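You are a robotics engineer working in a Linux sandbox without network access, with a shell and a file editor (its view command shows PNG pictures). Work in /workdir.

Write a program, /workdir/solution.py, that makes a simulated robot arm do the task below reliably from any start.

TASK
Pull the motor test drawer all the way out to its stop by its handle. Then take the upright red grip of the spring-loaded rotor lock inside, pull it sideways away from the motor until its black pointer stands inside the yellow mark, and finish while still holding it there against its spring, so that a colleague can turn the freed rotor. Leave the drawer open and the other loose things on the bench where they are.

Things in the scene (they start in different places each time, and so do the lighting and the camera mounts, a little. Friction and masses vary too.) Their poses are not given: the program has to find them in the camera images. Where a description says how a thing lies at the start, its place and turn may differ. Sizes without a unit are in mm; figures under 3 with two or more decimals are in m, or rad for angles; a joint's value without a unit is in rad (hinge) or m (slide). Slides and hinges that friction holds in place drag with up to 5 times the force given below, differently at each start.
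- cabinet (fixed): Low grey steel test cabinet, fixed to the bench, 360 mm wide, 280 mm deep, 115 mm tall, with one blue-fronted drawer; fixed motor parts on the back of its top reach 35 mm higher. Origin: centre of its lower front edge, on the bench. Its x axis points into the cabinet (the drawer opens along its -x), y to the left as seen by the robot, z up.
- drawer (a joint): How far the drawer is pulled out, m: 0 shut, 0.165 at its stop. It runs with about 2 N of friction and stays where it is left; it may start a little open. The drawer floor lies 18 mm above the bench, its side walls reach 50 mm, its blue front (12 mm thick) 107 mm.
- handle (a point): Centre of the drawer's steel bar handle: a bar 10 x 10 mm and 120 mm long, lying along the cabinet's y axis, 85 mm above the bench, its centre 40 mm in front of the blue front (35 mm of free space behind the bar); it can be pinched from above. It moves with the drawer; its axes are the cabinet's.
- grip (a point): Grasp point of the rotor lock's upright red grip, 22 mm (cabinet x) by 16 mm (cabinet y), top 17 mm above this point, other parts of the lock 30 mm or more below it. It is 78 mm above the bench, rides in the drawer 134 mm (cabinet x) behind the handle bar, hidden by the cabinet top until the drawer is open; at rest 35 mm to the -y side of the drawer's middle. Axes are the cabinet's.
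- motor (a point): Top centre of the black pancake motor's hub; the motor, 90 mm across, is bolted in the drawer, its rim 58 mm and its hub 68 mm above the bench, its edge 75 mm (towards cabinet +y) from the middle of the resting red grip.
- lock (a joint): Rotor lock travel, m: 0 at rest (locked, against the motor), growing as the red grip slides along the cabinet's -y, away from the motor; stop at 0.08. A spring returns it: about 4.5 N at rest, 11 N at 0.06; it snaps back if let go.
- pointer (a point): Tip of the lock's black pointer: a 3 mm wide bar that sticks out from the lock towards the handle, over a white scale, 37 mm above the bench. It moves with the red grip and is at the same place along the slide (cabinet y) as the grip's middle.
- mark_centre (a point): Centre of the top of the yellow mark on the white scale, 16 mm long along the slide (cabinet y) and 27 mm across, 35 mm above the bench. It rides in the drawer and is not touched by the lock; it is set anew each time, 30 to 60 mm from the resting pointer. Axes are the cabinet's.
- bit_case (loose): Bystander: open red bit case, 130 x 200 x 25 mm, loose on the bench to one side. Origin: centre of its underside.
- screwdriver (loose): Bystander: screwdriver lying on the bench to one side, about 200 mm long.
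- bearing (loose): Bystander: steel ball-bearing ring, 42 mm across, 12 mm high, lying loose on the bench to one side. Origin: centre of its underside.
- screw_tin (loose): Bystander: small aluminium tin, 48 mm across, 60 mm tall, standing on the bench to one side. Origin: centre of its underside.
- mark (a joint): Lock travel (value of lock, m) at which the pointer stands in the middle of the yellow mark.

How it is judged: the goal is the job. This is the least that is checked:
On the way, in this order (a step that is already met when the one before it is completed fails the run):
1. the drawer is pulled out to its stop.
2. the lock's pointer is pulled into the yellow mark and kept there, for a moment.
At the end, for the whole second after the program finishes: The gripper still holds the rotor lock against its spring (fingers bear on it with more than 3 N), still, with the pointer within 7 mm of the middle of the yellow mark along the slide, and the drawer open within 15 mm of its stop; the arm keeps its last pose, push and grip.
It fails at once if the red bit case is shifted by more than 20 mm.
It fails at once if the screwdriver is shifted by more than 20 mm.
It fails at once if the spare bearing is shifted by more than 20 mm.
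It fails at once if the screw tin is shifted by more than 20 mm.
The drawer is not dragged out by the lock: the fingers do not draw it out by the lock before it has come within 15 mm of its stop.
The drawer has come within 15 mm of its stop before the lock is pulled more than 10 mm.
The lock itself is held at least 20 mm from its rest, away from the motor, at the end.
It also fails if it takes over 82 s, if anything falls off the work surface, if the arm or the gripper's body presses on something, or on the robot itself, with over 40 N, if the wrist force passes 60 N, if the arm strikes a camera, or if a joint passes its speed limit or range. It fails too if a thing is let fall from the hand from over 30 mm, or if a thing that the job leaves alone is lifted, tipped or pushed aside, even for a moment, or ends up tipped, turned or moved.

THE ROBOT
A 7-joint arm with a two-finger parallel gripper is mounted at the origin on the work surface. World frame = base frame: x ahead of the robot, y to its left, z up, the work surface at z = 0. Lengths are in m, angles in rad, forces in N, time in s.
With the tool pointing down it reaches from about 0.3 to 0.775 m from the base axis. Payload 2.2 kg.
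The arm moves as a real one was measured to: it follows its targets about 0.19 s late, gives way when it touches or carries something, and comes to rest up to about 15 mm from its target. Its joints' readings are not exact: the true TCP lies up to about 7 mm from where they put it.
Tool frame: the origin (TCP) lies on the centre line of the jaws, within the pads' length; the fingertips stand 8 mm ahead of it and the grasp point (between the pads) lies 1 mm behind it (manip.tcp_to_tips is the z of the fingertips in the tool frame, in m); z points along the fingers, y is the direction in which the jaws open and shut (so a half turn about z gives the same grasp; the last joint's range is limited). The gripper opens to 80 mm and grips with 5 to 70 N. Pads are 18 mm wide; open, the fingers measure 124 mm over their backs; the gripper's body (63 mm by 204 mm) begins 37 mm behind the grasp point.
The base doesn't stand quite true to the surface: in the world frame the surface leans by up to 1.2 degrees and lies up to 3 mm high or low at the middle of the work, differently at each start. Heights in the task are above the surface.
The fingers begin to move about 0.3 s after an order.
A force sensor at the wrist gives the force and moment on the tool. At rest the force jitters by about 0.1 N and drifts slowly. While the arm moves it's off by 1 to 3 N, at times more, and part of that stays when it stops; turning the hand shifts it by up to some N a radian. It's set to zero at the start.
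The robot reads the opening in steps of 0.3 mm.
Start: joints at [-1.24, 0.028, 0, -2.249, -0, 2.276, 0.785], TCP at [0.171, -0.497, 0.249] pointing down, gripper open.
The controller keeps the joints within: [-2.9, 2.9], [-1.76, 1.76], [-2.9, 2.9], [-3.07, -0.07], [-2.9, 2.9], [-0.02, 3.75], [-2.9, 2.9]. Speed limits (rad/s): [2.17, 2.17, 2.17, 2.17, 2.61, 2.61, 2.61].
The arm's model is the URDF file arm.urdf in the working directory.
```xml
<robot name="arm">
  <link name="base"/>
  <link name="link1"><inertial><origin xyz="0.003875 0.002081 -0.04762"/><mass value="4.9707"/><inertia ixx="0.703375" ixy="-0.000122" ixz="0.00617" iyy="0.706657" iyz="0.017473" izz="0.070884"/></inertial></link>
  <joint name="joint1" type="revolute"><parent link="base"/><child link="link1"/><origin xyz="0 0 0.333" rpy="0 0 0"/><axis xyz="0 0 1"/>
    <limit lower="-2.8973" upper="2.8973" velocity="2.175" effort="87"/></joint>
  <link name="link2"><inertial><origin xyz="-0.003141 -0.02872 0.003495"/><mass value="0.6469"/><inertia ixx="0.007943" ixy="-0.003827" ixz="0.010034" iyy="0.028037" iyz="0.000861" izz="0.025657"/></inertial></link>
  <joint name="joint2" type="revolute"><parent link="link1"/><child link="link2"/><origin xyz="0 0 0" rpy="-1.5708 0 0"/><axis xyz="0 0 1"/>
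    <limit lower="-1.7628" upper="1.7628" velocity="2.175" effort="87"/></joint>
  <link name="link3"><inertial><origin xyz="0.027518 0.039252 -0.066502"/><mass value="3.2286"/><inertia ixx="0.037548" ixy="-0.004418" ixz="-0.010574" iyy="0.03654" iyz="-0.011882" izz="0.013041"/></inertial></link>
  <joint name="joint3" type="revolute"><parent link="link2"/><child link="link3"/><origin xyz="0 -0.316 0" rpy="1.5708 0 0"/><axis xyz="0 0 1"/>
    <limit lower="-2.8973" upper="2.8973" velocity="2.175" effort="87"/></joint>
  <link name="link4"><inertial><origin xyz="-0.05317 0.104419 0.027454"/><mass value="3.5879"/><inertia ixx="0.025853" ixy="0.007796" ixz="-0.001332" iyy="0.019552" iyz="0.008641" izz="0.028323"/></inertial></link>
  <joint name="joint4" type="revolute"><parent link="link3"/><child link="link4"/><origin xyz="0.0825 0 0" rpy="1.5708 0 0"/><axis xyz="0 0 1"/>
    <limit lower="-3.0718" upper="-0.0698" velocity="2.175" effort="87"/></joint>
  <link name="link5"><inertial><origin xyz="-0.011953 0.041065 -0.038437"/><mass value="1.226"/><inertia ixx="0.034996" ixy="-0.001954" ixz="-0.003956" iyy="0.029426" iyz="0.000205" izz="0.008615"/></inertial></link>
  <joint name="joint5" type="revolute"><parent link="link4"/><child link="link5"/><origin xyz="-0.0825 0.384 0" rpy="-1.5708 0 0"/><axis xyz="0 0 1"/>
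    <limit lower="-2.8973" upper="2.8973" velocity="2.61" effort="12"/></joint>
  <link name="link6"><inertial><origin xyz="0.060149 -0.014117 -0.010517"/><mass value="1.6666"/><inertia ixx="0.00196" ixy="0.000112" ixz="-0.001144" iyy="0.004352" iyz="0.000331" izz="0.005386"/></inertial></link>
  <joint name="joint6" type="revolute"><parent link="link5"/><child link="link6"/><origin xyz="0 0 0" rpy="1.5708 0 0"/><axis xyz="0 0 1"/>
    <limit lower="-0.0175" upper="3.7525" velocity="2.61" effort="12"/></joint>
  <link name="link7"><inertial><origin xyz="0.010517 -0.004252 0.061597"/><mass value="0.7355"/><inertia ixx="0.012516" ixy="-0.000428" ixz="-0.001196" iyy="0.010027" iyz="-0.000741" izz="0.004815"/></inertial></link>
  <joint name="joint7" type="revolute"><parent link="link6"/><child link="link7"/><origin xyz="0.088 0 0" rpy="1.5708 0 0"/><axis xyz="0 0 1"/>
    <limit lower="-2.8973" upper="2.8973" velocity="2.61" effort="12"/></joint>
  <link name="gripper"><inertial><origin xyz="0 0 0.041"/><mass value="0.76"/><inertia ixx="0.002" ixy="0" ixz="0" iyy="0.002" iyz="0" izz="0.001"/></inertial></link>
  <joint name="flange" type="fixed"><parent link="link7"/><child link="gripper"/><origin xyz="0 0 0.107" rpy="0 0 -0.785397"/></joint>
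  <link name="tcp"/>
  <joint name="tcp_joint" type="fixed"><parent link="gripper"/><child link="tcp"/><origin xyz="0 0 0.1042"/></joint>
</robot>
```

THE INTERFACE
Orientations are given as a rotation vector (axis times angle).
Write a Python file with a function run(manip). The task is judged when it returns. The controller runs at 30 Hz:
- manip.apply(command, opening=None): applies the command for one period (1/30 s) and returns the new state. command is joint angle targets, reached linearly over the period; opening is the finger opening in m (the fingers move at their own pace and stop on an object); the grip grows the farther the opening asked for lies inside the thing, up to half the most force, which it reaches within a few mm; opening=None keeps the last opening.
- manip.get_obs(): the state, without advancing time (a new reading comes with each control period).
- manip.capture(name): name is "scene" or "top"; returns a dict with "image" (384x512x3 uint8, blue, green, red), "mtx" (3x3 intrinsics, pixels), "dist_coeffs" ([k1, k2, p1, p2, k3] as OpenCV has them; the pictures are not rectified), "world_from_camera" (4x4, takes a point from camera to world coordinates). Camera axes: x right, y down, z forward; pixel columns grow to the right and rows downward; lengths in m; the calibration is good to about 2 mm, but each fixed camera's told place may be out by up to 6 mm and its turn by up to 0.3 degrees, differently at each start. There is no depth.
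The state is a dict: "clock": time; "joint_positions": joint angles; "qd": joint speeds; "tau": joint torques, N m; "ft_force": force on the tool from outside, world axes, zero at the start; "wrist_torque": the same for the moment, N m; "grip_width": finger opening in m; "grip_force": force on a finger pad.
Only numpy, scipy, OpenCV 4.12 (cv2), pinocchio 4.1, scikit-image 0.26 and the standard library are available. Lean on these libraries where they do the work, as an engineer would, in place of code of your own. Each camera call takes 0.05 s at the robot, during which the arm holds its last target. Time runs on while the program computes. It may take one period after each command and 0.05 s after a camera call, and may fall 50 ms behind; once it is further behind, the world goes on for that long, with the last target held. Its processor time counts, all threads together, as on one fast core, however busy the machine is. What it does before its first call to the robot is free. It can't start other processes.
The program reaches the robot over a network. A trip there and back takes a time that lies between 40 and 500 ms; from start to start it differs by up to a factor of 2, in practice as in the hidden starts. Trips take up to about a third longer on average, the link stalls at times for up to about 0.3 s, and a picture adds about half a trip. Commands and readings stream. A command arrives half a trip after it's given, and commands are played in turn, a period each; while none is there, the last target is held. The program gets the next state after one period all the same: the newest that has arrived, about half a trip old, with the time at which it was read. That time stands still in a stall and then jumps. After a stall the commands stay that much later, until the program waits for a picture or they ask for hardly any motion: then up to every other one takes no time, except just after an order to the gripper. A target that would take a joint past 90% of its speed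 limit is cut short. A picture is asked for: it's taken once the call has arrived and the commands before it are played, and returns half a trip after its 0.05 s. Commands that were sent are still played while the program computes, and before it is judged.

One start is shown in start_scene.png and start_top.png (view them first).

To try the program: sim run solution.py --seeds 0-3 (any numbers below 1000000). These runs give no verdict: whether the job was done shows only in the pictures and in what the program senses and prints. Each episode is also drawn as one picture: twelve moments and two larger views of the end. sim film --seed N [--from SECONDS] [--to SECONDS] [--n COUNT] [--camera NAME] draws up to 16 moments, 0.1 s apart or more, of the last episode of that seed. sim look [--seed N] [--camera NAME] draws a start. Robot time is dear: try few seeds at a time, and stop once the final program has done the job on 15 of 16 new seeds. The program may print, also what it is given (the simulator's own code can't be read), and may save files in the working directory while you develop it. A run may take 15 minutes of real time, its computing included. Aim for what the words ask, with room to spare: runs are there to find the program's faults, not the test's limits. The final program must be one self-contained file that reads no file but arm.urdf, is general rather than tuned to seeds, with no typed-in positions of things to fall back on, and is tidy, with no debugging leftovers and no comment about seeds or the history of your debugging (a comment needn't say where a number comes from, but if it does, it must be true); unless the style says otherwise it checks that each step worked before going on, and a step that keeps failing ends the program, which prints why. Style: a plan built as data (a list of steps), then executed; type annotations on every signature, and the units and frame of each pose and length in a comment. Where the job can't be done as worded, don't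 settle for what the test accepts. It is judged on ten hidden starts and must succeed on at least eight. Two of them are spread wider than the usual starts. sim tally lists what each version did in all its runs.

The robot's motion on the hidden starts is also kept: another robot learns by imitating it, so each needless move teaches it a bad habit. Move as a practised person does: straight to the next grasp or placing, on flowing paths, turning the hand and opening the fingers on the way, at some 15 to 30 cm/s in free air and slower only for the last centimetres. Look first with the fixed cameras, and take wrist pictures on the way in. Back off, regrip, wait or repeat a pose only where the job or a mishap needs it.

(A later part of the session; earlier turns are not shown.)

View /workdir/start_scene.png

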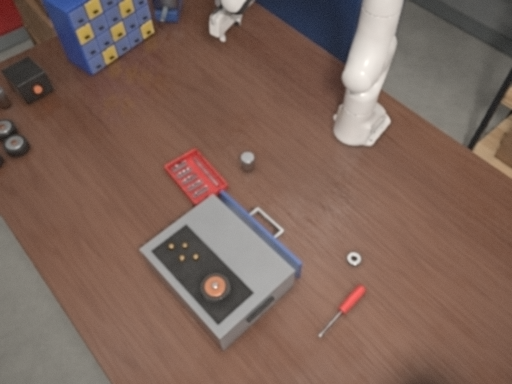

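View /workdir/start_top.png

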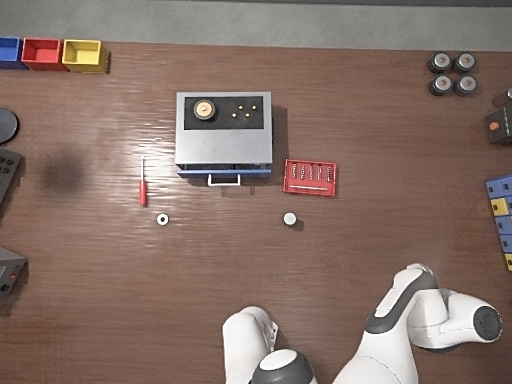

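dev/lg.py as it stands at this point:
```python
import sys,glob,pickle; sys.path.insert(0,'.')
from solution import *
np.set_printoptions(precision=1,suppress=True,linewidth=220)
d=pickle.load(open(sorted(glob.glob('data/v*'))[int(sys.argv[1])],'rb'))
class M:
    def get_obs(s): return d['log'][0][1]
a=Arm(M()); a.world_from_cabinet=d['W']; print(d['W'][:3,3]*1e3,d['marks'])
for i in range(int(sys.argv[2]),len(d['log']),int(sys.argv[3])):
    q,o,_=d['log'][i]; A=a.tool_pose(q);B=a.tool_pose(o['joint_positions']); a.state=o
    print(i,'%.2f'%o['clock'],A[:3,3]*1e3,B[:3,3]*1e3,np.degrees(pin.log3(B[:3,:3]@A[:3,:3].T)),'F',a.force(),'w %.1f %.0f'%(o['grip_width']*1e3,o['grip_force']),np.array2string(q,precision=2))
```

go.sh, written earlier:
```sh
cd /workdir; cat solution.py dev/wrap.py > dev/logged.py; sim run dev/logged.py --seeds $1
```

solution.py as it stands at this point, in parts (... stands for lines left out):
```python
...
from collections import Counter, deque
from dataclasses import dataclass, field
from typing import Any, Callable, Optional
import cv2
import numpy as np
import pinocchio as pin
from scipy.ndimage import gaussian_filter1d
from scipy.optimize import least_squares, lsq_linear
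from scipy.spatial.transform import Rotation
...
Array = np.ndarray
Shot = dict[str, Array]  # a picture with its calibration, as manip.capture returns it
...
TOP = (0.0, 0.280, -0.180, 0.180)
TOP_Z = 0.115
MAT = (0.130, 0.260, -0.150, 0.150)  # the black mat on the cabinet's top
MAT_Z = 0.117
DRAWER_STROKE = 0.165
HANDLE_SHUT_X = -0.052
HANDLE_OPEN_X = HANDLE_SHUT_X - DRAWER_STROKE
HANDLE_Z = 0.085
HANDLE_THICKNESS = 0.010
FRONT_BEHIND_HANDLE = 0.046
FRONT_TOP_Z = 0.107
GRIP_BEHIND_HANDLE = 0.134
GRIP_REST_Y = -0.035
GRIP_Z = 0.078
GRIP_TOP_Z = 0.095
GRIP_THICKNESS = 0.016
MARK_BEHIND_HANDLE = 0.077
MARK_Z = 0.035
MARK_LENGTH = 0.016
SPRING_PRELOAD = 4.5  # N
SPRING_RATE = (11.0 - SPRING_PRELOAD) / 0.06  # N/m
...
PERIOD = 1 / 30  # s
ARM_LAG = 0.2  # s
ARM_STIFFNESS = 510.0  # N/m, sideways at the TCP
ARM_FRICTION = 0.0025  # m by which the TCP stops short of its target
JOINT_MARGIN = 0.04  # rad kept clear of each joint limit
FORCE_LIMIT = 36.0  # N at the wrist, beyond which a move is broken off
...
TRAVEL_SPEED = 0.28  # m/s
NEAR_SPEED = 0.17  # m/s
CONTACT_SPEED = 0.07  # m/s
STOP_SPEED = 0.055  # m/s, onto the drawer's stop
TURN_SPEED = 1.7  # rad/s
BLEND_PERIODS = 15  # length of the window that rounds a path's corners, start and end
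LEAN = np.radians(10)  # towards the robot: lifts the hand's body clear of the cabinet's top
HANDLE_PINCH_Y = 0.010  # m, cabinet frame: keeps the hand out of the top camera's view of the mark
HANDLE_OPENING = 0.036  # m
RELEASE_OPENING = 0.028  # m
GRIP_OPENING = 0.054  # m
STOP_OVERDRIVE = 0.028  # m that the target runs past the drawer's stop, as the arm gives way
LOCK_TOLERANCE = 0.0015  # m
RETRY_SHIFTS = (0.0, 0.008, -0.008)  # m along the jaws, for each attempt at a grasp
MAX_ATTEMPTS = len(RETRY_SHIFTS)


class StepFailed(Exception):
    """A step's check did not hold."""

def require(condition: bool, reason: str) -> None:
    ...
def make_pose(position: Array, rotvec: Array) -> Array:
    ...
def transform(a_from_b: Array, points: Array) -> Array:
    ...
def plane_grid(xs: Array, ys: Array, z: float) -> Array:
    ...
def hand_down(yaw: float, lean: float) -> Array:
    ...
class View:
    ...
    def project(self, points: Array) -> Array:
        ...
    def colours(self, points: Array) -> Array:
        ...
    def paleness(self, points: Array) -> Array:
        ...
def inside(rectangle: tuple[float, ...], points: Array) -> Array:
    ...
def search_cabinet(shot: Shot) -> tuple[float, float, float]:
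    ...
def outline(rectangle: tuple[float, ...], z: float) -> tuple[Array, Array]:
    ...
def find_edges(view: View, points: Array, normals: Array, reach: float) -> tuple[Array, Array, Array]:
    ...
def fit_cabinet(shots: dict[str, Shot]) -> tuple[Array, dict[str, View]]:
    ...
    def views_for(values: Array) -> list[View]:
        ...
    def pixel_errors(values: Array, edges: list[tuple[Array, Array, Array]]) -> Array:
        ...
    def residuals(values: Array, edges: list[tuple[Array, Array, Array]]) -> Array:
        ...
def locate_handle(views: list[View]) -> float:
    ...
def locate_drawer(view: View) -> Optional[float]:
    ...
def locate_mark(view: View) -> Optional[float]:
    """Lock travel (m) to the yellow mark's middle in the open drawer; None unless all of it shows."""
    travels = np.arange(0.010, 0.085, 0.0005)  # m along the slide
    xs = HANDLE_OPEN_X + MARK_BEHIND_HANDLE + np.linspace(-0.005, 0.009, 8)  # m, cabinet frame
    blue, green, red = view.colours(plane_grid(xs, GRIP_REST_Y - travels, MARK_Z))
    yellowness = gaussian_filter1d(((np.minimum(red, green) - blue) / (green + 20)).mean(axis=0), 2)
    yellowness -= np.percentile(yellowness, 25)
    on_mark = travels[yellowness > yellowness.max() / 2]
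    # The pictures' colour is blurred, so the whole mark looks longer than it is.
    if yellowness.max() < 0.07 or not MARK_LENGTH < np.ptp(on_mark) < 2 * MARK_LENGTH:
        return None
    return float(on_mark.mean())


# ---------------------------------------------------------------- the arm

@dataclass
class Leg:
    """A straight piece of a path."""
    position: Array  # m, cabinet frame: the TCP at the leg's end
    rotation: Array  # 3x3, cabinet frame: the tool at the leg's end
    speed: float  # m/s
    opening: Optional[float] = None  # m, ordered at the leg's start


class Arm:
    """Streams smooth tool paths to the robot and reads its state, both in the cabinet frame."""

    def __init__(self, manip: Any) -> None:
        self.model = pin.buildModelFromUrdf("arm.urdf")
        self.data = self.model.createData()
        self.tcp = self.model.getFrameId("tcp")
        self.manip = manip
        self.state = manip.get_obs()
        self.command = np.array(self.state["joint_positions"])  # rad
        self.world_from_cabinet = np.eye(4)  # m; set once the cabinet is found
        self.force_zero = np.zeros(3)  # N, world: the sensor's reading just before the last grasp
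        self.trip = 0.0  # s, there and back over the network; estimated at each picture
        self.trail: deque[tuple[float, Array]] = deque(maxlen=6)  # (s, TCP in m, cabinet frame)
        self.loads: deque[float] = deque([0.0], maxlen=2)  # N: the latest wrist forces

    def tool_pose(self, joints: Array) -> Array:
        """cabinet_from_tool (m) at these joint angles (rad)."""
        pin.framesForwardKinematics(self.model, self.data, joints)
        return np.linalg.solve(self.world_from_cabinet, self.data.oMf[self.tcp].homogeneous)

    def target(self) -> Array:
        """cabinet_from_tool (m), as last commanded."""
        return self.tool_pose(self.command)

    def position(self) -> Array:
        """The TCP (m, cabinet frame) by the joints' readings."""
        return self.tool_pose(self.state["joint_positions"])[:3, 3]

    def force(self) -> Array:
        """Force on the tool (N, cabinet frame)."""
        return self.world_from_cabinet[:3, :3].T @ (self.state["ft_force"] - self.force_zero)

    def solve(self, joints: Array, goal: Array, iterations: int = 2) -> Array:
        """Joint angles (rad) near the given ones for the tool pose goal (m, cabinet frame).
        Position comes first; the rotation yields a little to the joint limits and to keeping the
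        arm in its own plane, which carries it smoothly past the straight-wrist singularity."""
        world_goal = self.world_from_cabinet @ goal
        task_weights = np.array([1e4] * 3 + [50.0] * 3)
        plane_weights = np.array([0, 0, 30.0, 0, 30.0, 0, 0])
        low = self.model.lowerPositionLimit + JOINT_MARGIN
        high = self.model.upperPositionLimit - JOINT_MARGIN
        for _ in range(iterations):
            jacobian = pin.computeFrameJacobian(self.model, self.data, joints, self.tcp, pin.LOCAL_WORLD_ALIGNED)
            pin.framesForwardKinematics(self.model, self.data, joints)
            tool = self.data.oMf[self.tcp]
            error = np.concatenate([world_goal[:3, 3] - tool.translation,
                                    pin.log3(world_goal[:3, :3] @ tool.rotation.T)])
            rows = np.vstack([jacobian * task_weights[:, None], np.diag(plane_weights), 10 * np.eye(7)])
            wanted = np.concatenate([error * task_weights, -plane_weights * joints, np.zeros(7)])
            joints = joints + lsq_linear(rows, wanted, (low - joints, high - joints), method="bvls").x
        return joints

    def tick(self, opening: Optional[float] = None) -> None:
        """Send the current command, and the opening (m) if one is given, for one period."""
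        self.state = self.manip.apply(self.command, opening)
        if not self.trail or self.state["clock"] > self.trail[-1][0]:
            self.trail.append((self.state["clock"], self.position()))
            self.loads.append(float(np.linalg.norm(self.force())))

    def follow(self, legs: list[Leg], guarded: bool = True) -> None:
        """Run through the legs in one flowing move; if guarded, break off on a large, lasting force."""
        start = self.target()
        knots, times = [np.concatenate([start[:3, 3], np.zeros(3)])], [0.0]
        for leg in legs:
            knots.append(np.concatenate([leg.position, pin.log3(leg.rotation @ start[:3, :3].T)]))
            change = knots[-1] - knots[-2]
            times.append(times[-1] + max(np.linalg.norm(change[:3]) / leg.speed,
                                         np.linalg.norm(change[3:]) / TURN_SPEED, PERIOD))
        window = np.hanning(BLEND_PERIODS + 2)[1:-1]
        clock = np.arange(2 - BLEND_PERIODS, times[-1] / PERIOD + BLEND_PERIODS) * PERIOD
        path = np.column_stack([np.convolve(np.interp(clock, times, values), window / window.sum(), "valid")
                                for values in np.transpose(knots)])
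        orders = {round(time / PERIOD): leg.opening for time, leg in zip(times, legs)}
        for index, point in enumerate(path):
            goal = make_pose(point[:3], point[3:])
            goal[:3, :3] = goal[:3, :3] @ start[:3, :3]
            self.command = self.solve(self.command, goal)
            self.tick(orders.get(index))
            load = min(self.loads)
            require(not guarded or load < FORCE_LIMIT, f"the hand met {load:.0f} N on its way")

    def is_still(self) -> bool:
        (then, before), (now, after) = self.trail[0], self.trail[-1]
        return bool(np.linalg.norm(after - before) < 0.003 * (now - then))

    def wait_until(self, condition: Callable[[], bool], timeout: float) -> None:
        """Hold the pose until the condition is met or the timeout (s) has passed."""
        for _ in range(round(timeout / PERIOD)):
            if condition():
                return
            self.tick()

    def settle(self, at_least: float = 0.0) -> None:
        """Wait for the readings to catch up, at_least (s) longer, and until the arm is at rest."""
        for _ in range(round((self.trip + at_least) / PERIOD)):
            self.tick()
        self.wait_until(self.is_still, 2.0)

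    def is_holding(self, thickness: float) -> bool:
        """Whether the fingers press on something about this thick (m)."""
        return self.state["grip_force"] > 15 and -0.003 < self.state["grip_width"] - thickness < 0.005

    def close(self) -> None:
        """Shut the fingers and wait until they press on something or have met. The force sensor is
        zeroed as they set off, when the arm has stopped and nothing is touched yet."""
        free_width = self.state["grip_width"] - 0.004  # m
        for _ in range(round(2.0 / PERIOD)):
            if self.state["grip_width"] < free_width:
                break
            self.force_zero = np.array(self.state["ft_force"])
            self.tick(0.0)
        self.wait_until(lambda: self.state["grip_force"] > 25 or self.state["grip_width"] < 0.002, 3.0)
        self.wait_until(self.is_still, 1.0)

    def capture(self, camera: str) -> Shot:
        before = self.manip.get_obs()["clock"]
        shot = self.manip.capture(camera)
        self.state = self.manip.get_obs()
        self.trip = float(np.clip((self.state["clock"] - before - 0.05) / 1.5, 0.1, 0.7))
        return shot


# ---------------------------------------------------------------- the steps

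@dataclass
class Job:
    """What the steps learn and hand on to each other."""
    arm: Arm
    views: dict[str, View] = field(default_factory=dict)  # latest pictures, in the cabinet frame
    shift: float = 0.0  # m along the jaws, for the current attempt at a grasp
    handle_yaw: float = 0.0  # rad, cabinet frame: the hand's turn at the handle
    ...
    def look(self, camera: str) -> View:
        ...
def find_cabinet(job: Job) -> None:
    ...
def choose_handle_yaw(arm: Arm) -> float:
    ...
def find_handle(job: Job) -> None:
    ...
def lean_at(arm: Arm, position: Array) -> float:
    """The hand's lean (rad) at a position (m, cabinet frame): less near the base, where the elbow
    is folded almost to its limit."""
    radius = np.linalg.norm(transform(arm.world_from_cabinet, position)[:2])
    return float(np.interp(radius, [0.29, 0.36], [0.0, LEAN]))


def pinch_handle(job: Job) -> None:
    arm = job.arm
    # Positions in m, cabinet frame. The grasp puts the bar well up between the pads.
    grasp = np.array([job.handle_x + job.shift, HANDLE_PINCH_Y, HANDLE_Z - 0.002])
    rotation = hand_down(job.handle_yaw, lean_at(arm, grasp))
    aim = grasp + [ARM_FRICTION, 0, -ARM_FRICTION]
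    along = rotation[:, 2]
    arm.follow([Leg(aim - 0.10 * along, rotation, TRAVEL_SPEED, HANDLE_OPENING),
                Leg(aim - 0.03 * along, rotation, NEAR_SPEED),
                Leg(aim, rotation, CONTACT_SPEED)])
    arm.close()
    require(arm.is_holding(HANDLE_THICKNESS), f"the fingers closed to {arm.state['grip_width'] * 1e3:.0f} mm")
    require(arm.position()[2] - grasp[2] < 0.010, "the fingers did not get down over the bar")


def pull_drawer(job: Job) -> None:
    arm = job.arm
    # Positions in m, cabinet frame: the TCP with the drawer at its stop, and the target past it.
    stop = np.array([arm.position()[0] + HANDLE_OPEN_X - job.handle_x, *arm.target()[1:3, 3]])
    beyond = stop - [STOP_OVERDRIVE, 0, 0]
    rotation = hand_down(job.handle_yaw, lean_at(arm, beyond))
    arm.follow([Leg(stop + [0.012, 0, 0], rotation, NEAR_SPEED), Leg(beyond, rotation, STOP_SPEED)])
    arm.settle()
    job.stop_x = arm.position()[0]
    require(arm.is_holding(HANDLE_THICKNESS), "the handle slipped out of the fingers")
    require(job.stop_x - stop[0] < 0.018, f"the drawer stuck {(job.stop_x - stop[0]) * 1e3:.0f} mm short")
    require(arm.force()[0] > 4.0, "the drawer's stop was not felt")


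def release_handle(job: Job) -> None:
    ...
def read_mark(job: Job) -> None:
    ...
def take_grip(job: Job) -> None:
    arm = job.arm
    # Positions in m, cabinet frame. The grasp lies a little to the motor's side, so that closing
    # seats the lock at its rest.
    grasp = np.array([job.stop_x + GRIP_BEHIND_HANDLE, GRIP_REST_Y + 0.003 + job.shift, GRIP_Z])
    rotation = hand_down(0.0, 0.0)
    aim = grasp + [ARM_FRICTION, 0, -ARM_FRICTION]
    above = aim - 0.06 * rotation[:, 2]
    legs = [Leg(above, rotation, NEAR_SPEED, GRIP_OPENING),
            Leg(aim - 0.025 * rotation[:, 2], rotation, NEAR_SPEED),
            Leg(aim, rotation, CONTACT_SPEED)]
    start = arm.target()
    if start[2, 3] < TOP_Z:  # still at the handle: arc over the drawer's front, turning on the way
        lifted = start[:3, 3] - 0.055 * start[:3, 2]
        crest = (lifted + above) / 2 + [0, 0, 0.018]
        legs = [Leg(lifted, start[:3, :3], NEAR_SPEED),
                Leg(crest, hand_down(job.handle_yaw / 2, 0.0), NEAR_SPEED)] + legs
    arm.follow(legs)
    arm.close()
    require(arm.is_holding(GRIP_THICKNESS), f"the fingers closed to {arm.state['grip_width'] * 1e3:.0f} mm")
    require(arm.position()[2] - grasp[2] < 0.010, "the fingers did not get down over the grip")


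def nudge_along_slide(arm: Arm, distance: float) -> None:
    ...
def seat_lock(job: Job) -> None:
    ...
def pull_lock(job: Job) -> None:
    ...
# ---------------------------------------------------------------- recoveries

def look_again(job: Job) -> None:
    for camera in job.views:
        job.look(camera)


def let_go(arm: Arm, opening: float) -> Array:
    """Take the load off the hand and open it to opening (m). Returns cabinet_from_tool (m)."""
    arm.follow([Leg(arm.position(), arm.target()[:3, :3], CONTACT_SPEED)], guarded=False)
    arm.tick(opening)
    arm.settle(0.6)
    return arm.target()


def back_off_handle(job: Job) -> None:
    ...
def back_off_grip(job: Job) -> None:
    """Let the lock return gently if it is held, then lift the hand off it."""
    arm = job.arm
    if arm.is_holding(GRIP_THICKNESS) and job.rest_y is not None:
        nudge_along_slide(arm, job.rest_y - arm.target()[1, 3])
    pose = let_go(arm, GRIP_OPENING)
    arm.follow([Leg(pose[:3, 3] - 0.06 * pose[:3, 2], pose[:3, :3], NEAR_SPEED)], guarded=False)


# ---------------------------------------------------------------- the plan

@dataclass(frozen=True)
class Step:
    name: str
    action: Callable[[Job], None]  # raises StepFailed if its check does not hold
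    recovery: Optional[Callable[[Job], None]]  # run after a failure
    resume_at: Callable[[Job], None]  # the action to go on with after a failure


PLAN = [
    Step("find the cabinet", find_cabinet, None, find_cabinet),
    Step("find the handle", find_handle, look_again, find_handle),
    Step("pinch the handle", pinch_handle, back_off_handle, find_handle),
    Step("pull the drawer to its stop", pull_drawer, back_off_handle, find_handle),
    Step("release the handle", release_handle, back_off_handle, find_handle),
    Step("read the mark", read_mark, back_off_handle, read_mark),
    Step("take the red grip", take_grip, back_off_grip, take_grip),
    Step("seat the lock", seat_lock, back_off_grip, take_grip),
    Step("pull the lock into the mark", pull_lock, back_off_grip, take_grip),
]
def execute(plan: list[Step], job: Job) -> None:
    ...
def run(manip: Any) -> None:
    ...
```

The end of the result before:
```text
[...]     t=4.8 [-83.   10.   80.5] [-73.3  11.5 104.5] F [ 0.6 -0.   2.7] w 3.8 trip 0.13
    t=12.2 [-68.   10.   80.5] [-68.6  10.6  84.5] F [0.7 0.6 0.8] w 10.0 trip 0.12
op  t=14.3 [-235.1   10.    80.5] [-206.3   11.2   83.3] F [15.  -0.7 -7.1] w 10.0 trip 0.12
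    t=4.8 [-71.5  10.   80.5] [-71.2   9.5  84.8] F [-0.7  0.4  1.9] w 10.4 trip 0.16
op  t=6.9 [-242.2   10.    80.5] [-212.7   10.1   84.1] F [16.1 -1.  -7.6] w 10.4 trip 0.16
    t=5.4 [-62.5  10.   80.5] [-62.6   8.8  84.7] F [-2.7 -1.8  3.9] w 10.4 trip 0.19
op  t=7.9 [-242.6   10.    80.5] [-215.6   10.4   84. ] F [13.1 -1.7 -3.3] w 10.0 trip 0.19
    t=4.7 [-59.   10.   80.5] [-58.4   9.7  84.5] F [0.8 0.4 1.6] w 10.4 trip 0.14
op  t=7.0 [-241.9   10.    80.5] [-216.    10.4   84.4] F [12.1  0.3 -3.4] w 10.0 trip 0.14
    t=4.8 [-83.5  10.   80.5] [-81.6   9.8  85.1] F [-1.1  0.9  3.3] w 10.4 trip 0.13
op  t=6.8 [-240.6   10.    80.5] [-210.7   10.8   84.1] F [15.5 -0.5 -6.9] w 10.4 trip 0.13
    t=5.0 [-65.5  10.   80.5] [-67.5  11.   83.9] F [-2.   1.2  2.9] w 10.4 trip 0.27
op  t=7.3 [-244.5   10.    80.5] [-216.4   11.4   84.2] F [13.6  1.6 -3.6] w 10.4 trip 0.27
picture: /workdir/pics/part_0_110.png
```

```bash
cd /workdir; python3 - <<'E'
s=open('solution.py').read()
def rep(a,b):
    global s
    assert s.count(a)==1,(a,s.count(a)); s=s.replace(a,b)
rep("HANDLE_OPENING = 0.036  # m","HANDLE_OPENING = 0.042  # m: the rear finger goes down between the bar and the drawer's front")
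rep('''    along = rotation[:, 2]
    arm.follow([Leg(aim - 0.10 * along, rotation, TRAVEL_SPEED, HANDLE_OPENING),
                Leg(aim - 0.03 * along, rotation, NEAR_SPEED),''','''    arm.follow([Leg(aim + [0, 0, 0.10], rotation, TRAVEL_SPEED, HANDLE_OPENING),
                Leg(aim + [0, 0, 0.03], rotation, NEAR_SPEED),''')
rep("above = aim - 0.06 * rotation[:, 2]","above = aim + [0, 0, 0.06]")
rep("Leg(aim - 0.025 * rotation[:, 2], rotation","Leg(aim + [0, 0, 0.025], rotation")
rep("    radius = np.linalg.norm(transform(arm.world_from_cabinet, position)[:2])","    radius = np.linalg.norm(transform(arm.world_from_cabinet, position)[:2])  # m from the base axis")
open('solution.py','w').write(s)
E
for s in 110 9; do bash dev/go.sh $s | grep -E "ran|peaks|Could|held|pinch|pull the d"; python3 dev/lg.py -1 78 3 2>/dev/null| head -15 | cut -c1-112; done
```

```text
seed 110: ran (15.8 s, 0.14 s of it while the program computed)
  peaks (forces smoothed over 0.04 s; joint_speed as a share of its limit): {'wrist_N': 20.89, 'joint_speed': 0.65}
    pinch the handle             t=4.9 [-83.   10.   80.5] [-78.   11.3  85.5] F [0.7 1.4 2.8] w 10.0 trip 0.13
    pull the drawer to its stop  t=6.9 [-237.5   10.    80.5] [-206.4   11.9   84.3] F [16.3 -0.1 -6.8] w 10.4 trip 0.13
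    held 43.3 mark 44.0
[ 613.3 -107.2   -3.2] [('find the cabinet', 0), ('find the handle', 0), ('pinch the handle', 129), ('pull the d
78 3.19 [-83.   10.  108.4] [-98.3   4.2 182.9] [0.1 0.6 1.6] F [-0.6  1.8 -0.5] w 41.9 0 [-0.2   0.31  0.02 -2.
81 3.29 [-83.   10.   99.8] [-91.4  11.7 170.6] [0.3 0.3 1.1] F [1.3 0.6 0.4] w 41.9 0 [-0.2   0.33  0.02 -2.39 
84 3.39 [-83.   10.   92.7] [-89.2  13.  154.6] [0.3 0.3 0.9] F [ 0.2 -0.3 -0.7] w 41.9 0 [-0.2   0.35  0.02 -2.
87 3.49 [-83.   10.   86.5] [-89.2  12.6 137.5] [0.3 0.4 0.7] F [-0.  -0.8 -0.5] w 41.9 0 [-0.2   0.37  0.02 -2.
90 3.58 [-83.   10.   82.4] [-89.4  12.5 123. ] [0.3 0.6 0.7] F [-0.9  0.3 -0.2] w 41.9 0 [-0.2   0.38  0.02 -2.
93 3.68 [-83.   10.   80.8] [-89.4  12.3 110.4] [0.3 0.7 0.6] F [-0.6  0.4 -0.8] w 41.9 0 [-0.2   0.39  0.02 -2.
96 3.79 [-83.   10.   80.5] [-88.8  12.1 100.6] [0.3 0.8 0.6] F [-0.2 -0.5 -0.2] w 41.9 0 [-0.2   0.39  0.02 -2.
99 3.89 [-83.   10.   80.5] [-88.2  11.9  93.9] [0.3 0.8 0.6] F [-0.5 -0.7 -0.1] w 41.9 0 [-0.2   0.39  0.02 -2.
102 3.98 [-83.   10.   80.5] [-87.8  11.7  89.3] [0.3 0.8 0.5] F [0.5 0.1 0.3] w 41.9 0 [-0.2   0.39  0.02 -2.38
105 4.09 [-83.   10.   80.5] [-87.4  11.6  85.4] [0.3 0.9 0.5] F [-0.1  0.3 -0.3] w 41.9 0 [-0.2   0.39  0.02 -2
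108 4.18 [-83.   10.   80.5] [-87.1  11.6  83.8] [0.3 0.9 0.5] F [-0.1  0.2  0.1] w 41.9 0 [-0.2   0.39  0.02 -2
111 4.29 [-83.   10.   80.5] [-86.6  11.5  83.4] [0.3 0.9 0.5] F [-0.  -0.2  0. ] w 41.9 0 [-0.2   0.39  0.02 -2
114 4.39 [-83.   10.   80.5] [-86.2  11.4  83.7] [0.3 0.9 0.5] F [-0.4 -0.1  0.2] w 39.8 0 [-0.2   0.39  0.02 -2
117 4.48 [-83.   10.   80.5] [-85.9  11.3  83.9] [0.2 0.8 0.5] F [ 8.5  1.4 -3.5] w 31.8 5 [-0.2   0.39  0.02 -2
seed 9: ran (16.0 s, 0.09 s of it while the program computed)
  peaks (forces smoothed over 0.04 s; joint_speed as a share of its limit): {'wrist_N': 16.71, 'joint_speed': 0.62}
    pinch the handle             t=4.5 [-80.5  10.   80.5] [-83.8  11.6  83.8] F [-1.8 -1.6  0.9] w 10.4 trip 0.13
    pull the drawer to its stop  t=6.6 [-245.8   10.    80.5] [-217.9   11.9   83.9] F [14.5 -0.3 -5.6] w 10.4 trip 0.13
    held 59.9 mark 59.3
[ 615.2 -142.8   -2.1] [('find the cabinet', 0), ('find the handle', 0), ('pinch the handle', 120), ('pull the d
78 3.16 [-80.5  10.   99.4] [-86.1  14.2 154.5] [-0.   0.4  1.2] F [ 0.   0.  -0.3] w 41.9 0 [-0.31  0.36  0.04 
81 3.27 [-80.5  10.   92.3] [-86.   13.9 135.9] [0.  0.5 1.1] F [-0.1  0.1 -0.3] w 41.9 0 [-0.31  0.38  0.04 -2.
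84 3.37 [-80.5  10.   86.2] [-86.3  13.8 120.4] [0.1 0.7 1. ] F [-0.7  0.2  0.9] w 41.9 0 [-0.31  0.4   0.04 -2.
87 3.47 [-80.5  10.   82.3] [-86.3  13.5 108.4] [0.1 0.8 0.9] F [-0.9 -0.3 -1.7] w 41.9 0 [-0.31  0.41  0.04 -2.
90 3.55 [-80.5  10.   80.7] [-86.   13.1 101. ] [0.1 0.9 0.9] F [-0.3 -0.8 -1. ] w 41.9 0 [-0.31  0.41  0.04 -2.
93 3.66 [-80.5  10.   80.5] [-85.5  12.6  93.8] [0.1 0.9 0.8] F [ 0.1  0.2 -0.2] w 41.9 0 [-0.31  0.41  0.04 -2.
96 3.77 [-80.5  10.   80.5] [-85.2  12.2  88.5] [0.1 0.9 0.8] F [-0.1 -0.6 -0.7] w 41.9 0 [-0.31  0.41  0.04 -2.
99 3.87 [-80.5  10.   80.5] [-85.   12.   85.2] [0.1 0.9 0.8] F [-0.1 -0.5  0.1] w 41.9 0 [-0.31  0.41  0.04 -2.
102 3.97 [-80.5  10.   80.5] [-84.6  11.9  83.7] [0.2 0.9 0.8] F [ 0.  -0.2 -0.4] w 41.9 0 [-0.31  0.41  0.04 -2
105 4.07 [-80.5  10.   80.5] [-84.2  11.8  83.5] [0.1 0.9 0.8] F [ 0.   0.1 -0.2] w 41.9 0 [-0.31  0.41  0.04 -2
108 4.16 [-80.5  10.   80.5] [-84.   11.7  83.7] [0.1 0.9 0.8] F [-0.2  0.  -0.2] w 41.9 0 [-0.31  0.41  0.04 -2
111 4.27 [-80.5  10.   80.5] [-83.9  11.7  83.8] [0.1 0.9 0.8] F [ 0.1 -0.1 -0.1] w 34.3 0 [-0.31  0.41  0.04 -2
114 4.36 [-80.5  10.   80.5] [-83.7  11.6  83.9] [0.1 0.9 0.8] F [-0.1  0.  -0.1] w 25.6 0 [-0.31  0.41  0.04 -2
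117 4.46 [-80.5  10.   80.5] [-83.7  11.6  83.9] [0.1 0.9 0.8] F [-0.1  0.2  0. ] w 15.6 0 [-0.31  0.41  0.04 -2
```

```bash
cd /workdir; sed 's/job.handle_x + job.shift,/job.handle_x + 0.010,/' solution.py | cat - dev/wrap.py > dev/inward.py; sim run dev/inward.py --seeds 9 | grep -E "ran|peaks|Could|held|pinch|pull the d"; python3 dev/lg.py -1 81 2 2>/dev/null| head -22 | cut -c1-112
```

```text
  peaks (forces smoothed over 0.04 s; joint_speed as a share of its limit): {'wrist_N': 24.39, 'joint_speed': 0.28}
      File "/workdir/dev/inward.py", line 467, in pinch_handle
    program.StepFailed: 'pinch the handle' failed 3 times
    pinch the handle             t=4.7 [-70.5  10.   80.5] [-52.5  15.2 115.3] F [2.9 0.3 1. ] w 0.3 trip 0.13
    Could not pinch the handle: the fingers closed to 0 mm.
    pinch the handle             t=12.6 [-66.   10.   80.5] [-47.6  12.8 116. ] F [0.5 0.9 2.5] w 0.3 trip 0.13
    Could not pinch the handle: the fingers closed to 0 mm.
    pinch the handle             t=20.4 [-64.5  10.   80.5] [-46.2  12.9 116. ] F [0.9 1.1 2.7] w 0.3 trip 0.17
    Could not pinch the handle: the fingers closed to 0 mm.
[ 615.2 -142.8   -2.1] [('find the cabinet', 0), ('find the handle', 0), ('pinch the handle', 120), ('pull the d
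81 3.27 [-80.5  10.   92.3] [-86.   13.9 135.9] [0.  0.5 1.1] F [-0.1  0.1 -0.3] w 41.9 0 [-0.31  0.38  0.04 -2.
83 3.33 [-80.5  10.   88.1] [-86.2  13.8 125.2] [0.  0.6 1. ] F [ 0.6 -0.8  0.9] w 41.9 0 [-0.31  0.39  0.04 -2.
85 3.40 [-80.5  10.   84.6] [-86.3  13.7 116. ] [0.1 0.7 1. ] F [-0.2 -0.7 -0.7] w 41.9 0 [-0.31  0.4   0.04 -2.
87 3.47 [-80.5  10.   82.3] [-86.3  13.5 108.4] [0.1 0.8 0.9] F [-0.9 -0.3 -1.7] w 41.9 0 [-0.31  0.41  0.04 -2.
89 3.53 [-80.5  10.   81. ] [-86.1  13.2 102.3] [0.1 0.8 0.9] F [-0.8 -0.6 -0.4] w 41.9 0 [-0.31  0.41  0.04 -2.
91 3.59 [-80.5  10.   80.6] [-85.8  12.9  97.9] [0.1 0.9 0.8] F [ 0.2 -0.3 -0.8] w 41.9 0 [-0.31  0.41  0.04 -2.
93 3.66 [-80.5  10.   80.5] [-85.5  12.6  93.8] [0.1 0.9 0.8] F [ 0.1  0.2 -0.2] w 41.9 0 [-0.31  0.41  0.04 -2.
95 3.72 [-80.5  10.   80.5] [-85.4  12.4  90.7] [0.1 0.9 0.8] F [-0.6 -1.  -0.3] w 41.9 0 [-0.31  0.41  0.04 -2.
97 3.80 [-80.5  10.   80.5] [-85.1  12.2  87.2] [0.1 0.9 0.8] F [-0.  -0.4 -0.5] w 41.9 0 [-0.31  0.41  0.04 -2.
99 3.87 [-80.5  10.   80.5] [-85.   12.   85.2] [0.1 0.9 0.8] F [-0.1 -0.5  0.1] w 41.9 0 [-0.31  0.41  0.04 -2.
101 3.93 [-80.5  10.   80.5] [-84.7  12.   84. ] [0.1 0.9 0.8] F [ 0.1 -0.2 -0.3] w 41.9 0 [-0.31  0.41  0.04 -2
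103 3.99 [-80.5  10.   80.5] [-84.5  11.9  83.6] [0.2 0.9 0.8] F [ 0.2 -0.1 -0.3] w 41.9 0 [-0.31  0.41  0.04 -2
105 4.07 [-80.5  10.   80.5] [-84.2  11.8  83.5] [0.1 0.9 0.8] F [ 0.   0.1 -0.2] w 41.9 0 [-0.31  0.41  0.04 -2
107 4.13 [-80.5  10.   80.5] [-84.1  11.7  83.6] [0.1 0.9 0.8] F [-0.4  0.1 -0.3] w 41.9 0 [-0.31  0.41  0.04 -2
109 4.20 [-80.5  10.   80.5] [-84.   11.7  83.7] [0.1 0.9 0.8] F [-0.   0.  -0.2] w 39.8 0 [-0.31  0.41  0.04 -2
111 4.27 [-80.5  10.   80.5] [-83.9  11.7  83.8] [0.1 0.9 0.8] F [ 0.1 -0.1 -0.1] w 34.3 0 [-0.31  0.41  0.04 -2
113 4.33 [-80.5  10.   80.5] [-83.8  11.6  83.8] [0.1 0.9 0.8] F [-0.1  0.1 -0.1] w 28.0 0 [-0.31  0.41  0.04 -2
115 4.40 [-80.5  10.   80.5] [-83.7  11.6  83.9] [0.1 0.9 0.8] F [-0.1  0.1 -0.2] w 21.5 0 [-0.31  0.41  0.04 -2
117 4.46 [-80.5  10.   80.5] [-83.7  11.6  83.9] [0.1 0.9 0.8] F [-0.1  0.2  0. ] w 15.6 0 [-0.31  0.41  0.04 -2
119 4.53 [-80.5  10.   80.5] [-83.8  11.6  83.8] [0.1 0.9 0.7] F [-1.8 -1.5  0.7] w 10.4 35 [-0.31  0.41  0.04 -
121 4.60 [-80.7  10.   80.5] [-83.8  11.6  83.8] [0.9 0.5 0.9] F [-1.1  0.6  1.2] w 10.4 35 [-0.28  0.41  0.02 -
```

```bash
cd /workdir; python3 - <<'E'
s=open('solution.py').read()
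def rep(a,b):
    global s
    assert s.count(a)==1,(a,s.count(a)); s=s.replace(a,b)
i=s.index("def pinch_handle"); j=s.index("def pull_drawer")
s=s[:i]+'''def reach_handle(job: Job) -> None:
    """Come down along the fingers, which slants the rear one past the drawer's front into the gap
    behind the bar."""
    arm = job.arm
    # Positions in m, cabinet frame. The grasp puts the bar well up between the pads, and lies a
    # little inwards because the slant brings the fingertips past the bar farther out.
    grasp = np.array([job.handle_x + 0.004 + job.handle_side * job.shift, HANDLE_PINCH_Y, HANDLE_Z - 0.002])
    rotation = hand_down(job.handle_yaw, lean_at(arm, grasp))
    aim = grasp + [ARM_FRICTION, 0, -ARM_FRICTION]
    arm.follow([Leg(aim - 0.10 * rotation[:, 2], rotation, TRAVEL_SPEED, HANDLE_OPENING),
                Leg(aim - 0.03 * rotation[:, 2], rotation, NEAR_SPEED),
                Leg(aim, rotation, CONTACT_SPEED)])
    arm.wait_until(lambda: arm.position()[2] - grasp[2] < SEATED or arm.is_still(), 2.0)
    require(arm.position()[2] - grasp[2] < SEATED, "a fingertip landed on the bar or the drawer's front")


def pinch_handle(job: Job) -> None:
    arm = job.arm
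    arm.close()
    require(arm.is_holding(HANDLE_THICKNESS), f"the fingers closed to {arm.state['grip_width'] * 1e3:.0f} mm")


'''+s[j:]
rep("    handle_yaw: float = 0.0","    handle_side: float = 1.0  # sign of that shift along the cabinet's x at the handle\n    handle_yaw: float = 0.0")
rep("LOCK_TOLERANCE =","SEATED = 0.009  # m above a grasp, within which the fingers are down around the part\nLOCK_TOLERANCE =")
rep("RETRY_SHIFTS = (0.0, 0.008, -0.008)","RETRY_SHIFTS = (0.0, 0.007, -0.007)")
rep('''    require(arm.position()[2] - grasp[2] < 0.010, "the fingers did not get down over the grip")''','''    require(arm.position()[2] - grasp[2] < SEATED, "the fingers did not get down over the grip")''')
rep('''def let_go(''','''def choose_handle_side(job: Job) -> None:
    """After a first blocked reach: shift inwards if the fingertip stands at the height of the bar,
    outwards if at that of the drawer's front."""
    if job.shift == 0:
        tip_z = job.arm.position()[2] - job.arm.manip.tcp_to_tips  # m, cabinet frame
        bar_top_z = HANDLE_Z + HANDLE_THICKNESS / 2
        job.handle_side = 1.0 if tip_z < (bar_top_z + FRONT_TOP_Z) / 2 else -1.0


def let_go(''')
rep('''    Step("pinch the handle",''','''    Step("reach over the handle", reach_handle, choose_handle_side, reach_handle),
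    Step("pinch the handle",''')
open('solution.py','w').write(s)
w=open('dev/wrap.py').read().replace("s.m=m;","s.m=m; s.tcp_to_tips=m.tcp_to_tips;"); open('dev/wrap.py','w').write(w)
for n,o in (('inward',0.006),('inward2',0.013),('outward',-0.007)):
    open(f'dev/{n}.py','w').write(s.replace("job.handle_x + 0.004","job.handle_x + %g + 0.004"%o)+w)
E
r(){ sim run $1 --seeds $2 | grep -E "seed.*ran|peaks|Could|held|pinch|reach|pull the d|Error"; }
r dev/inward.py 9;  python3 dev/lg.py -1 84 3 2>/dev/null| head -13 | cut -c1-112; r dev/inward2.py 9; r dev/outward.py 110; bash dev/go.sh 110 | grep -E "ran|peaks|Could|held|pinch|reach"; python3 dev/lg.py -1 93 3 2>/dev/null| head -13 | cut -c1-112
```

```text
seed 9: ran (20.49 s, 0.1 s of it while the program computed)
  peaks (forces smoothed over 0.04 s; joint_speed as a share of its limit): {'wrist_N': 24.87, 'joint_speed': 0.62}
    reach over the handle        t=4.0 [-70.5  10.   80.5] [-78.   11.   92.1] F [-4.3  0.8  5.2] w 41.9 trip 0.13
    Could not reach over the handle: a fingertip landed on the bar or the drawer's front.
    reach over the handle        t=6.2 [-63.5  10.   80.5] [-62.1  12.4 112.1] F [-4.3  3.5 15.8] w 41.9 trip 0.13
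    Could not reach over the handle: a fingertip landed on the bar or the drawer's front.
    reach over the handle        t=7.9 [-77.5  10.   80.5] [-82.8  13.1  91.7] F [ 0.1  0.3 -0.9] w 41.9 trip 0.13
    pinch the handle             t=8.8 [-77.5  10.   80.5] [-73.2  12.   85.7] F [-0.4  1.7  4. ] w 10.4 trip 0.13
    pull the drawer to its stop  t=11.1 [-235.2   10.    80.5] [-218.1   12.5   85.8] F [6.8 1.7 1.5] w 10.4 trip 0.13
    held 59.8 mark 59.3
[ 615.2 -142.8   -2.1] [('find the cabinet', 0), ('find the handle', 0), ('reach over the handle', 105), ('reach
84 3.37 [-71.3  10.   85.2] [-83.5  12.4 118.1] [0.  0.7 0.9] F [-0.7  0.1  0.8] w 41.9 0 [-0.3   0.41  0.04 -2.
87 3.48 [-70.7  10.   81.8] [-81.4  11.8 105.9] [0.1 0.8 0.8] F [-0.9 -0.5 -1.6] w 41.9 0 [-0.3   0.42  0.04 -2.
90 3.56 [-70.5  10.   80.6] [-80.   11.6  99.1] [0.1 0.9 0.8] F [-2.2 -0.4  0.5] w 41.9 1 [-0.3   0.43  0.04 -2.
93 3.67 [-70.5  10.   80.5] [-79.7  11.3  94.2] [0.2 1.  0.7] F [-5.   0.3  4.9] w 41.9 2 [-0.3   0.43  0.04 -2.
96 3.77 [-70.5  10.   80.5] [-79.2  11.1  92.4] [0.1 0.9 0.7] F [-4.4  0.7  5.4] w 41.9 3 [-0.3   0.43  0.04 -2.
99 3.88 [-70.5  10.   80.5] [-78.5  11.   92.1] [0.1 0.8 0.7] F [-4.3  0.8  5.7] w 41.9 3 [-0.3   0.43  0.04 -2.
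102 3.98 [-70.5  10.   80.5] [-78.1  11.   92.1] [0.1 0.7 0.7] F [-4.1  0.7  5.3] w 41.9 3 [-0.3   0.43  0.04 -2
105 4.08 [-70.5  10.   80.5] [-78.   11.   92.1] [0.9 0.4 0.9] F [-4.1  0.9  5.3] w 41.9 3 [-0.28  0.43  0.02 -2
108 4.17 [-70.7  10.   82.5] [-78.   11.   92.1] [0.9 0.4 0.9] F [-4.2  0.9  5.3] w 41.9 3 [-0.28  0.42  0.02 -2
111 4.28 [-71.7  10.   91.4] [-78.   11.   92.1] [0.8 0.4 0.9] F [-4.2  1.   5.3] w 41.9 3 [-0.28  0.4   0.02 -2
114 4.38 [-73.6  10.  110.3] [-77.9  11.1  92.2] [0.6 0.5 0.7] F [-4.2  0.6  5. ] w 41.9 3 [-0.28  0.35  0.02 -2
117 4.47 [-76.3  10.  135.5] [-77.8  11.2  92.2] [0.4 0.6 0.5] F [-4.2  0.8  3.8] w 41.9 3 [-0.29  0.29  0.02 -2
seed 9: ran (18.52 s, 0.1 s of it while the program computed)
  peaks (forces smoothed over 0.04 s; joint_speed as a share of its limit): {'wrist_N': 25.35, 'joint_speed': 0.62}
    reach over the handle        t=4.1 [-63.5  10.   80.5] [-61.8  13.8 112.3] F [-4.1  4.2 15.9] w 41.9 trip 0.13
    Could not reach over the handle: a fingertip landed on the bar or the drawer's front.
    reach over the handle        t=5.8 [-70.5  10.   80.5] [-77.   12.9  90. ] F [ 0.   0.1 -0.7] w 41.9 trip 0.13
    pinch the handle             t=6.8 [-70.5  10.   80.5] [-70.4  11.9  84.8] F [-1.1  1.   2.4] w 10.4 trip 0.13
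    pull the drawer to its stop  t=9.2 [-232.4   10.    80.5] [-216.5   12.3   84.9] F [4.  1.8 4.6] w 10.4 trip 0.13
    held 59.9 mark 59.3
  peaks (forces smoothed over 0.04 s; joint_speed as a share of its limit): {'wrist_N': 20.35, 'joint_speed': 0.3}
      File "/workdir/dev/outward.py", line 472, in reach_handle
    program.StepFailed: 'reach over the handle' failed 3 times
    reach over the handle        t=4.1 [-86.   10.   80.5] [-90.   11.4 101.8] F [-5.5  1.9 11.8] w 41.9 trip 0.13
    Could not reach over the handle: a fingertip landed on the bar or the drawer's front.
    reach over the handle        t=5.9 [-79.   10.   80.5] [-83.2  11.2 101.9] F [-5.5  1.8 12. ] w 41.9 trip 0.13
    Could not reach over the handle: a fingertip landed on the bar or the drawer's front.
    reach over the handle        t=7.8 [-93.   10.   80.5] [-97.5  11.5 100.1] F [-5.6  1.3 10.9] w 41.9 trip 0.13
    Could not reach over the handle: a fingertip landed on the bar or the drawer's front.
seed 110: ran (15.79 s, 0.08 s of it while the program computed)
  peaks (forces smoothed over 0.04 s; joint_speed as a share of its limit): {'wrist_N': 19.65, 'joint_speed': 0.65}
    reach over the handle        t=3.9 [-79.   10.   80.5] [-85.5  10.   90.3] F [-0.5 -0.6 -0.1] w 41.9 trip 0.13
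    pinch the handle             t=4.9 [-79.   10.   80.5] [-76.5   9.4  85. ] F [-0.1  0.3  1.7] w 10.0 trip 0.13
    held 43.3 mark 44.0
[ 613.3 -107.2   -3.2] [('find the cabinet', 0), ('find the handle', 0), ('reach over the handle', 102), ('pinch
93 3.63 [-79.   10.   80.6] [-90.4  11.1 109.6] [0.2 0.7 0.5] F [-1.   0.1  0. ] w 41.9 0 [-0.2   0.39  0.02 -2.
96 3.73 [-79.   10.   80.5] [-88.3  10.6 100.6] [0.2 0.8 0.5] F [-0.2  0.2 -0.1] w 41.9 0 [-0.2   0.39  0.02 -2.
99 3.83 [-79.   10.   80.5] [-86.5  10.2  93.9] [0.2 0.8 0.5] F [ 0.  -0.4  0.2] w 41.9 0 [-0.2   0.39  0.02 -2.
102 3.93 [-79.   10.   80.5] [-85.1   9.9  88.8] [0.2 0.9 0.5] F [-0.4 -0.3 -0.1] w 41.9 0 [-0.2   0.39  0.02 -2
105 4.03 [-79.   10.   80.5] [-84.1   9.8  85.4] [0.2 0.9 0.4] F [ 0.1  0.3 -0.1] w 41.9 0 [-0.2   0.39  0.02 -2
108 4.13 [-79.   10.   80.5] [-83.4   9.6  83.8] [0.2 0.9 0.4] F [-0.1  0.3 -0.1] w 41.9 0 [-0.2   0.39  0.02 -2
111 4.22 [-79.   10.   80.5] [-83.    9.5  83.5] [0.2 0.9 0.4] F [-0.4 -0.  -0.1] w 41.9 0 [-0.2   0.39  0.02 -2
114 4.33 [-79.   10.   80.5] [-82.6   9.5  83.7] [0.2 0.9 0.4] F [-0.2 -0.1  0.1] w 41.9 0 [-0.2   0.39  0.02 -2
117 4.43 [-79.   10.   80.5] [-82.4   9.4  83.8] [0.2 0.9 0.4] F [-0.2 -0.1  0.2] w 39.1 0 [-0.2   0.39  0.02 -2
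120 4.53 [-79.   10.   80.5] [-82.4   9.4  83.8] [0.2 0.8 0.4] F [-0.1 -0.  -0.1] w 31.1 0 [-0.2   0.39  0.02 -2
123 4.63 [-79.   10.   80.5] [-80.7   9.4  84.4] [0.2 0.6 0.5] F [ 5.2 -0.1 -4.1] w 20.4 3 [-0.2   0.39  0.02 -2
126 4.72 [-79.   10.   80.5] [-77.1   9.4  84.9] [0.1 0.2 0.5] F [ 5.4  0.1 -1.1] w 11.4 3 [-0.2   0.39  0.02 -2
```

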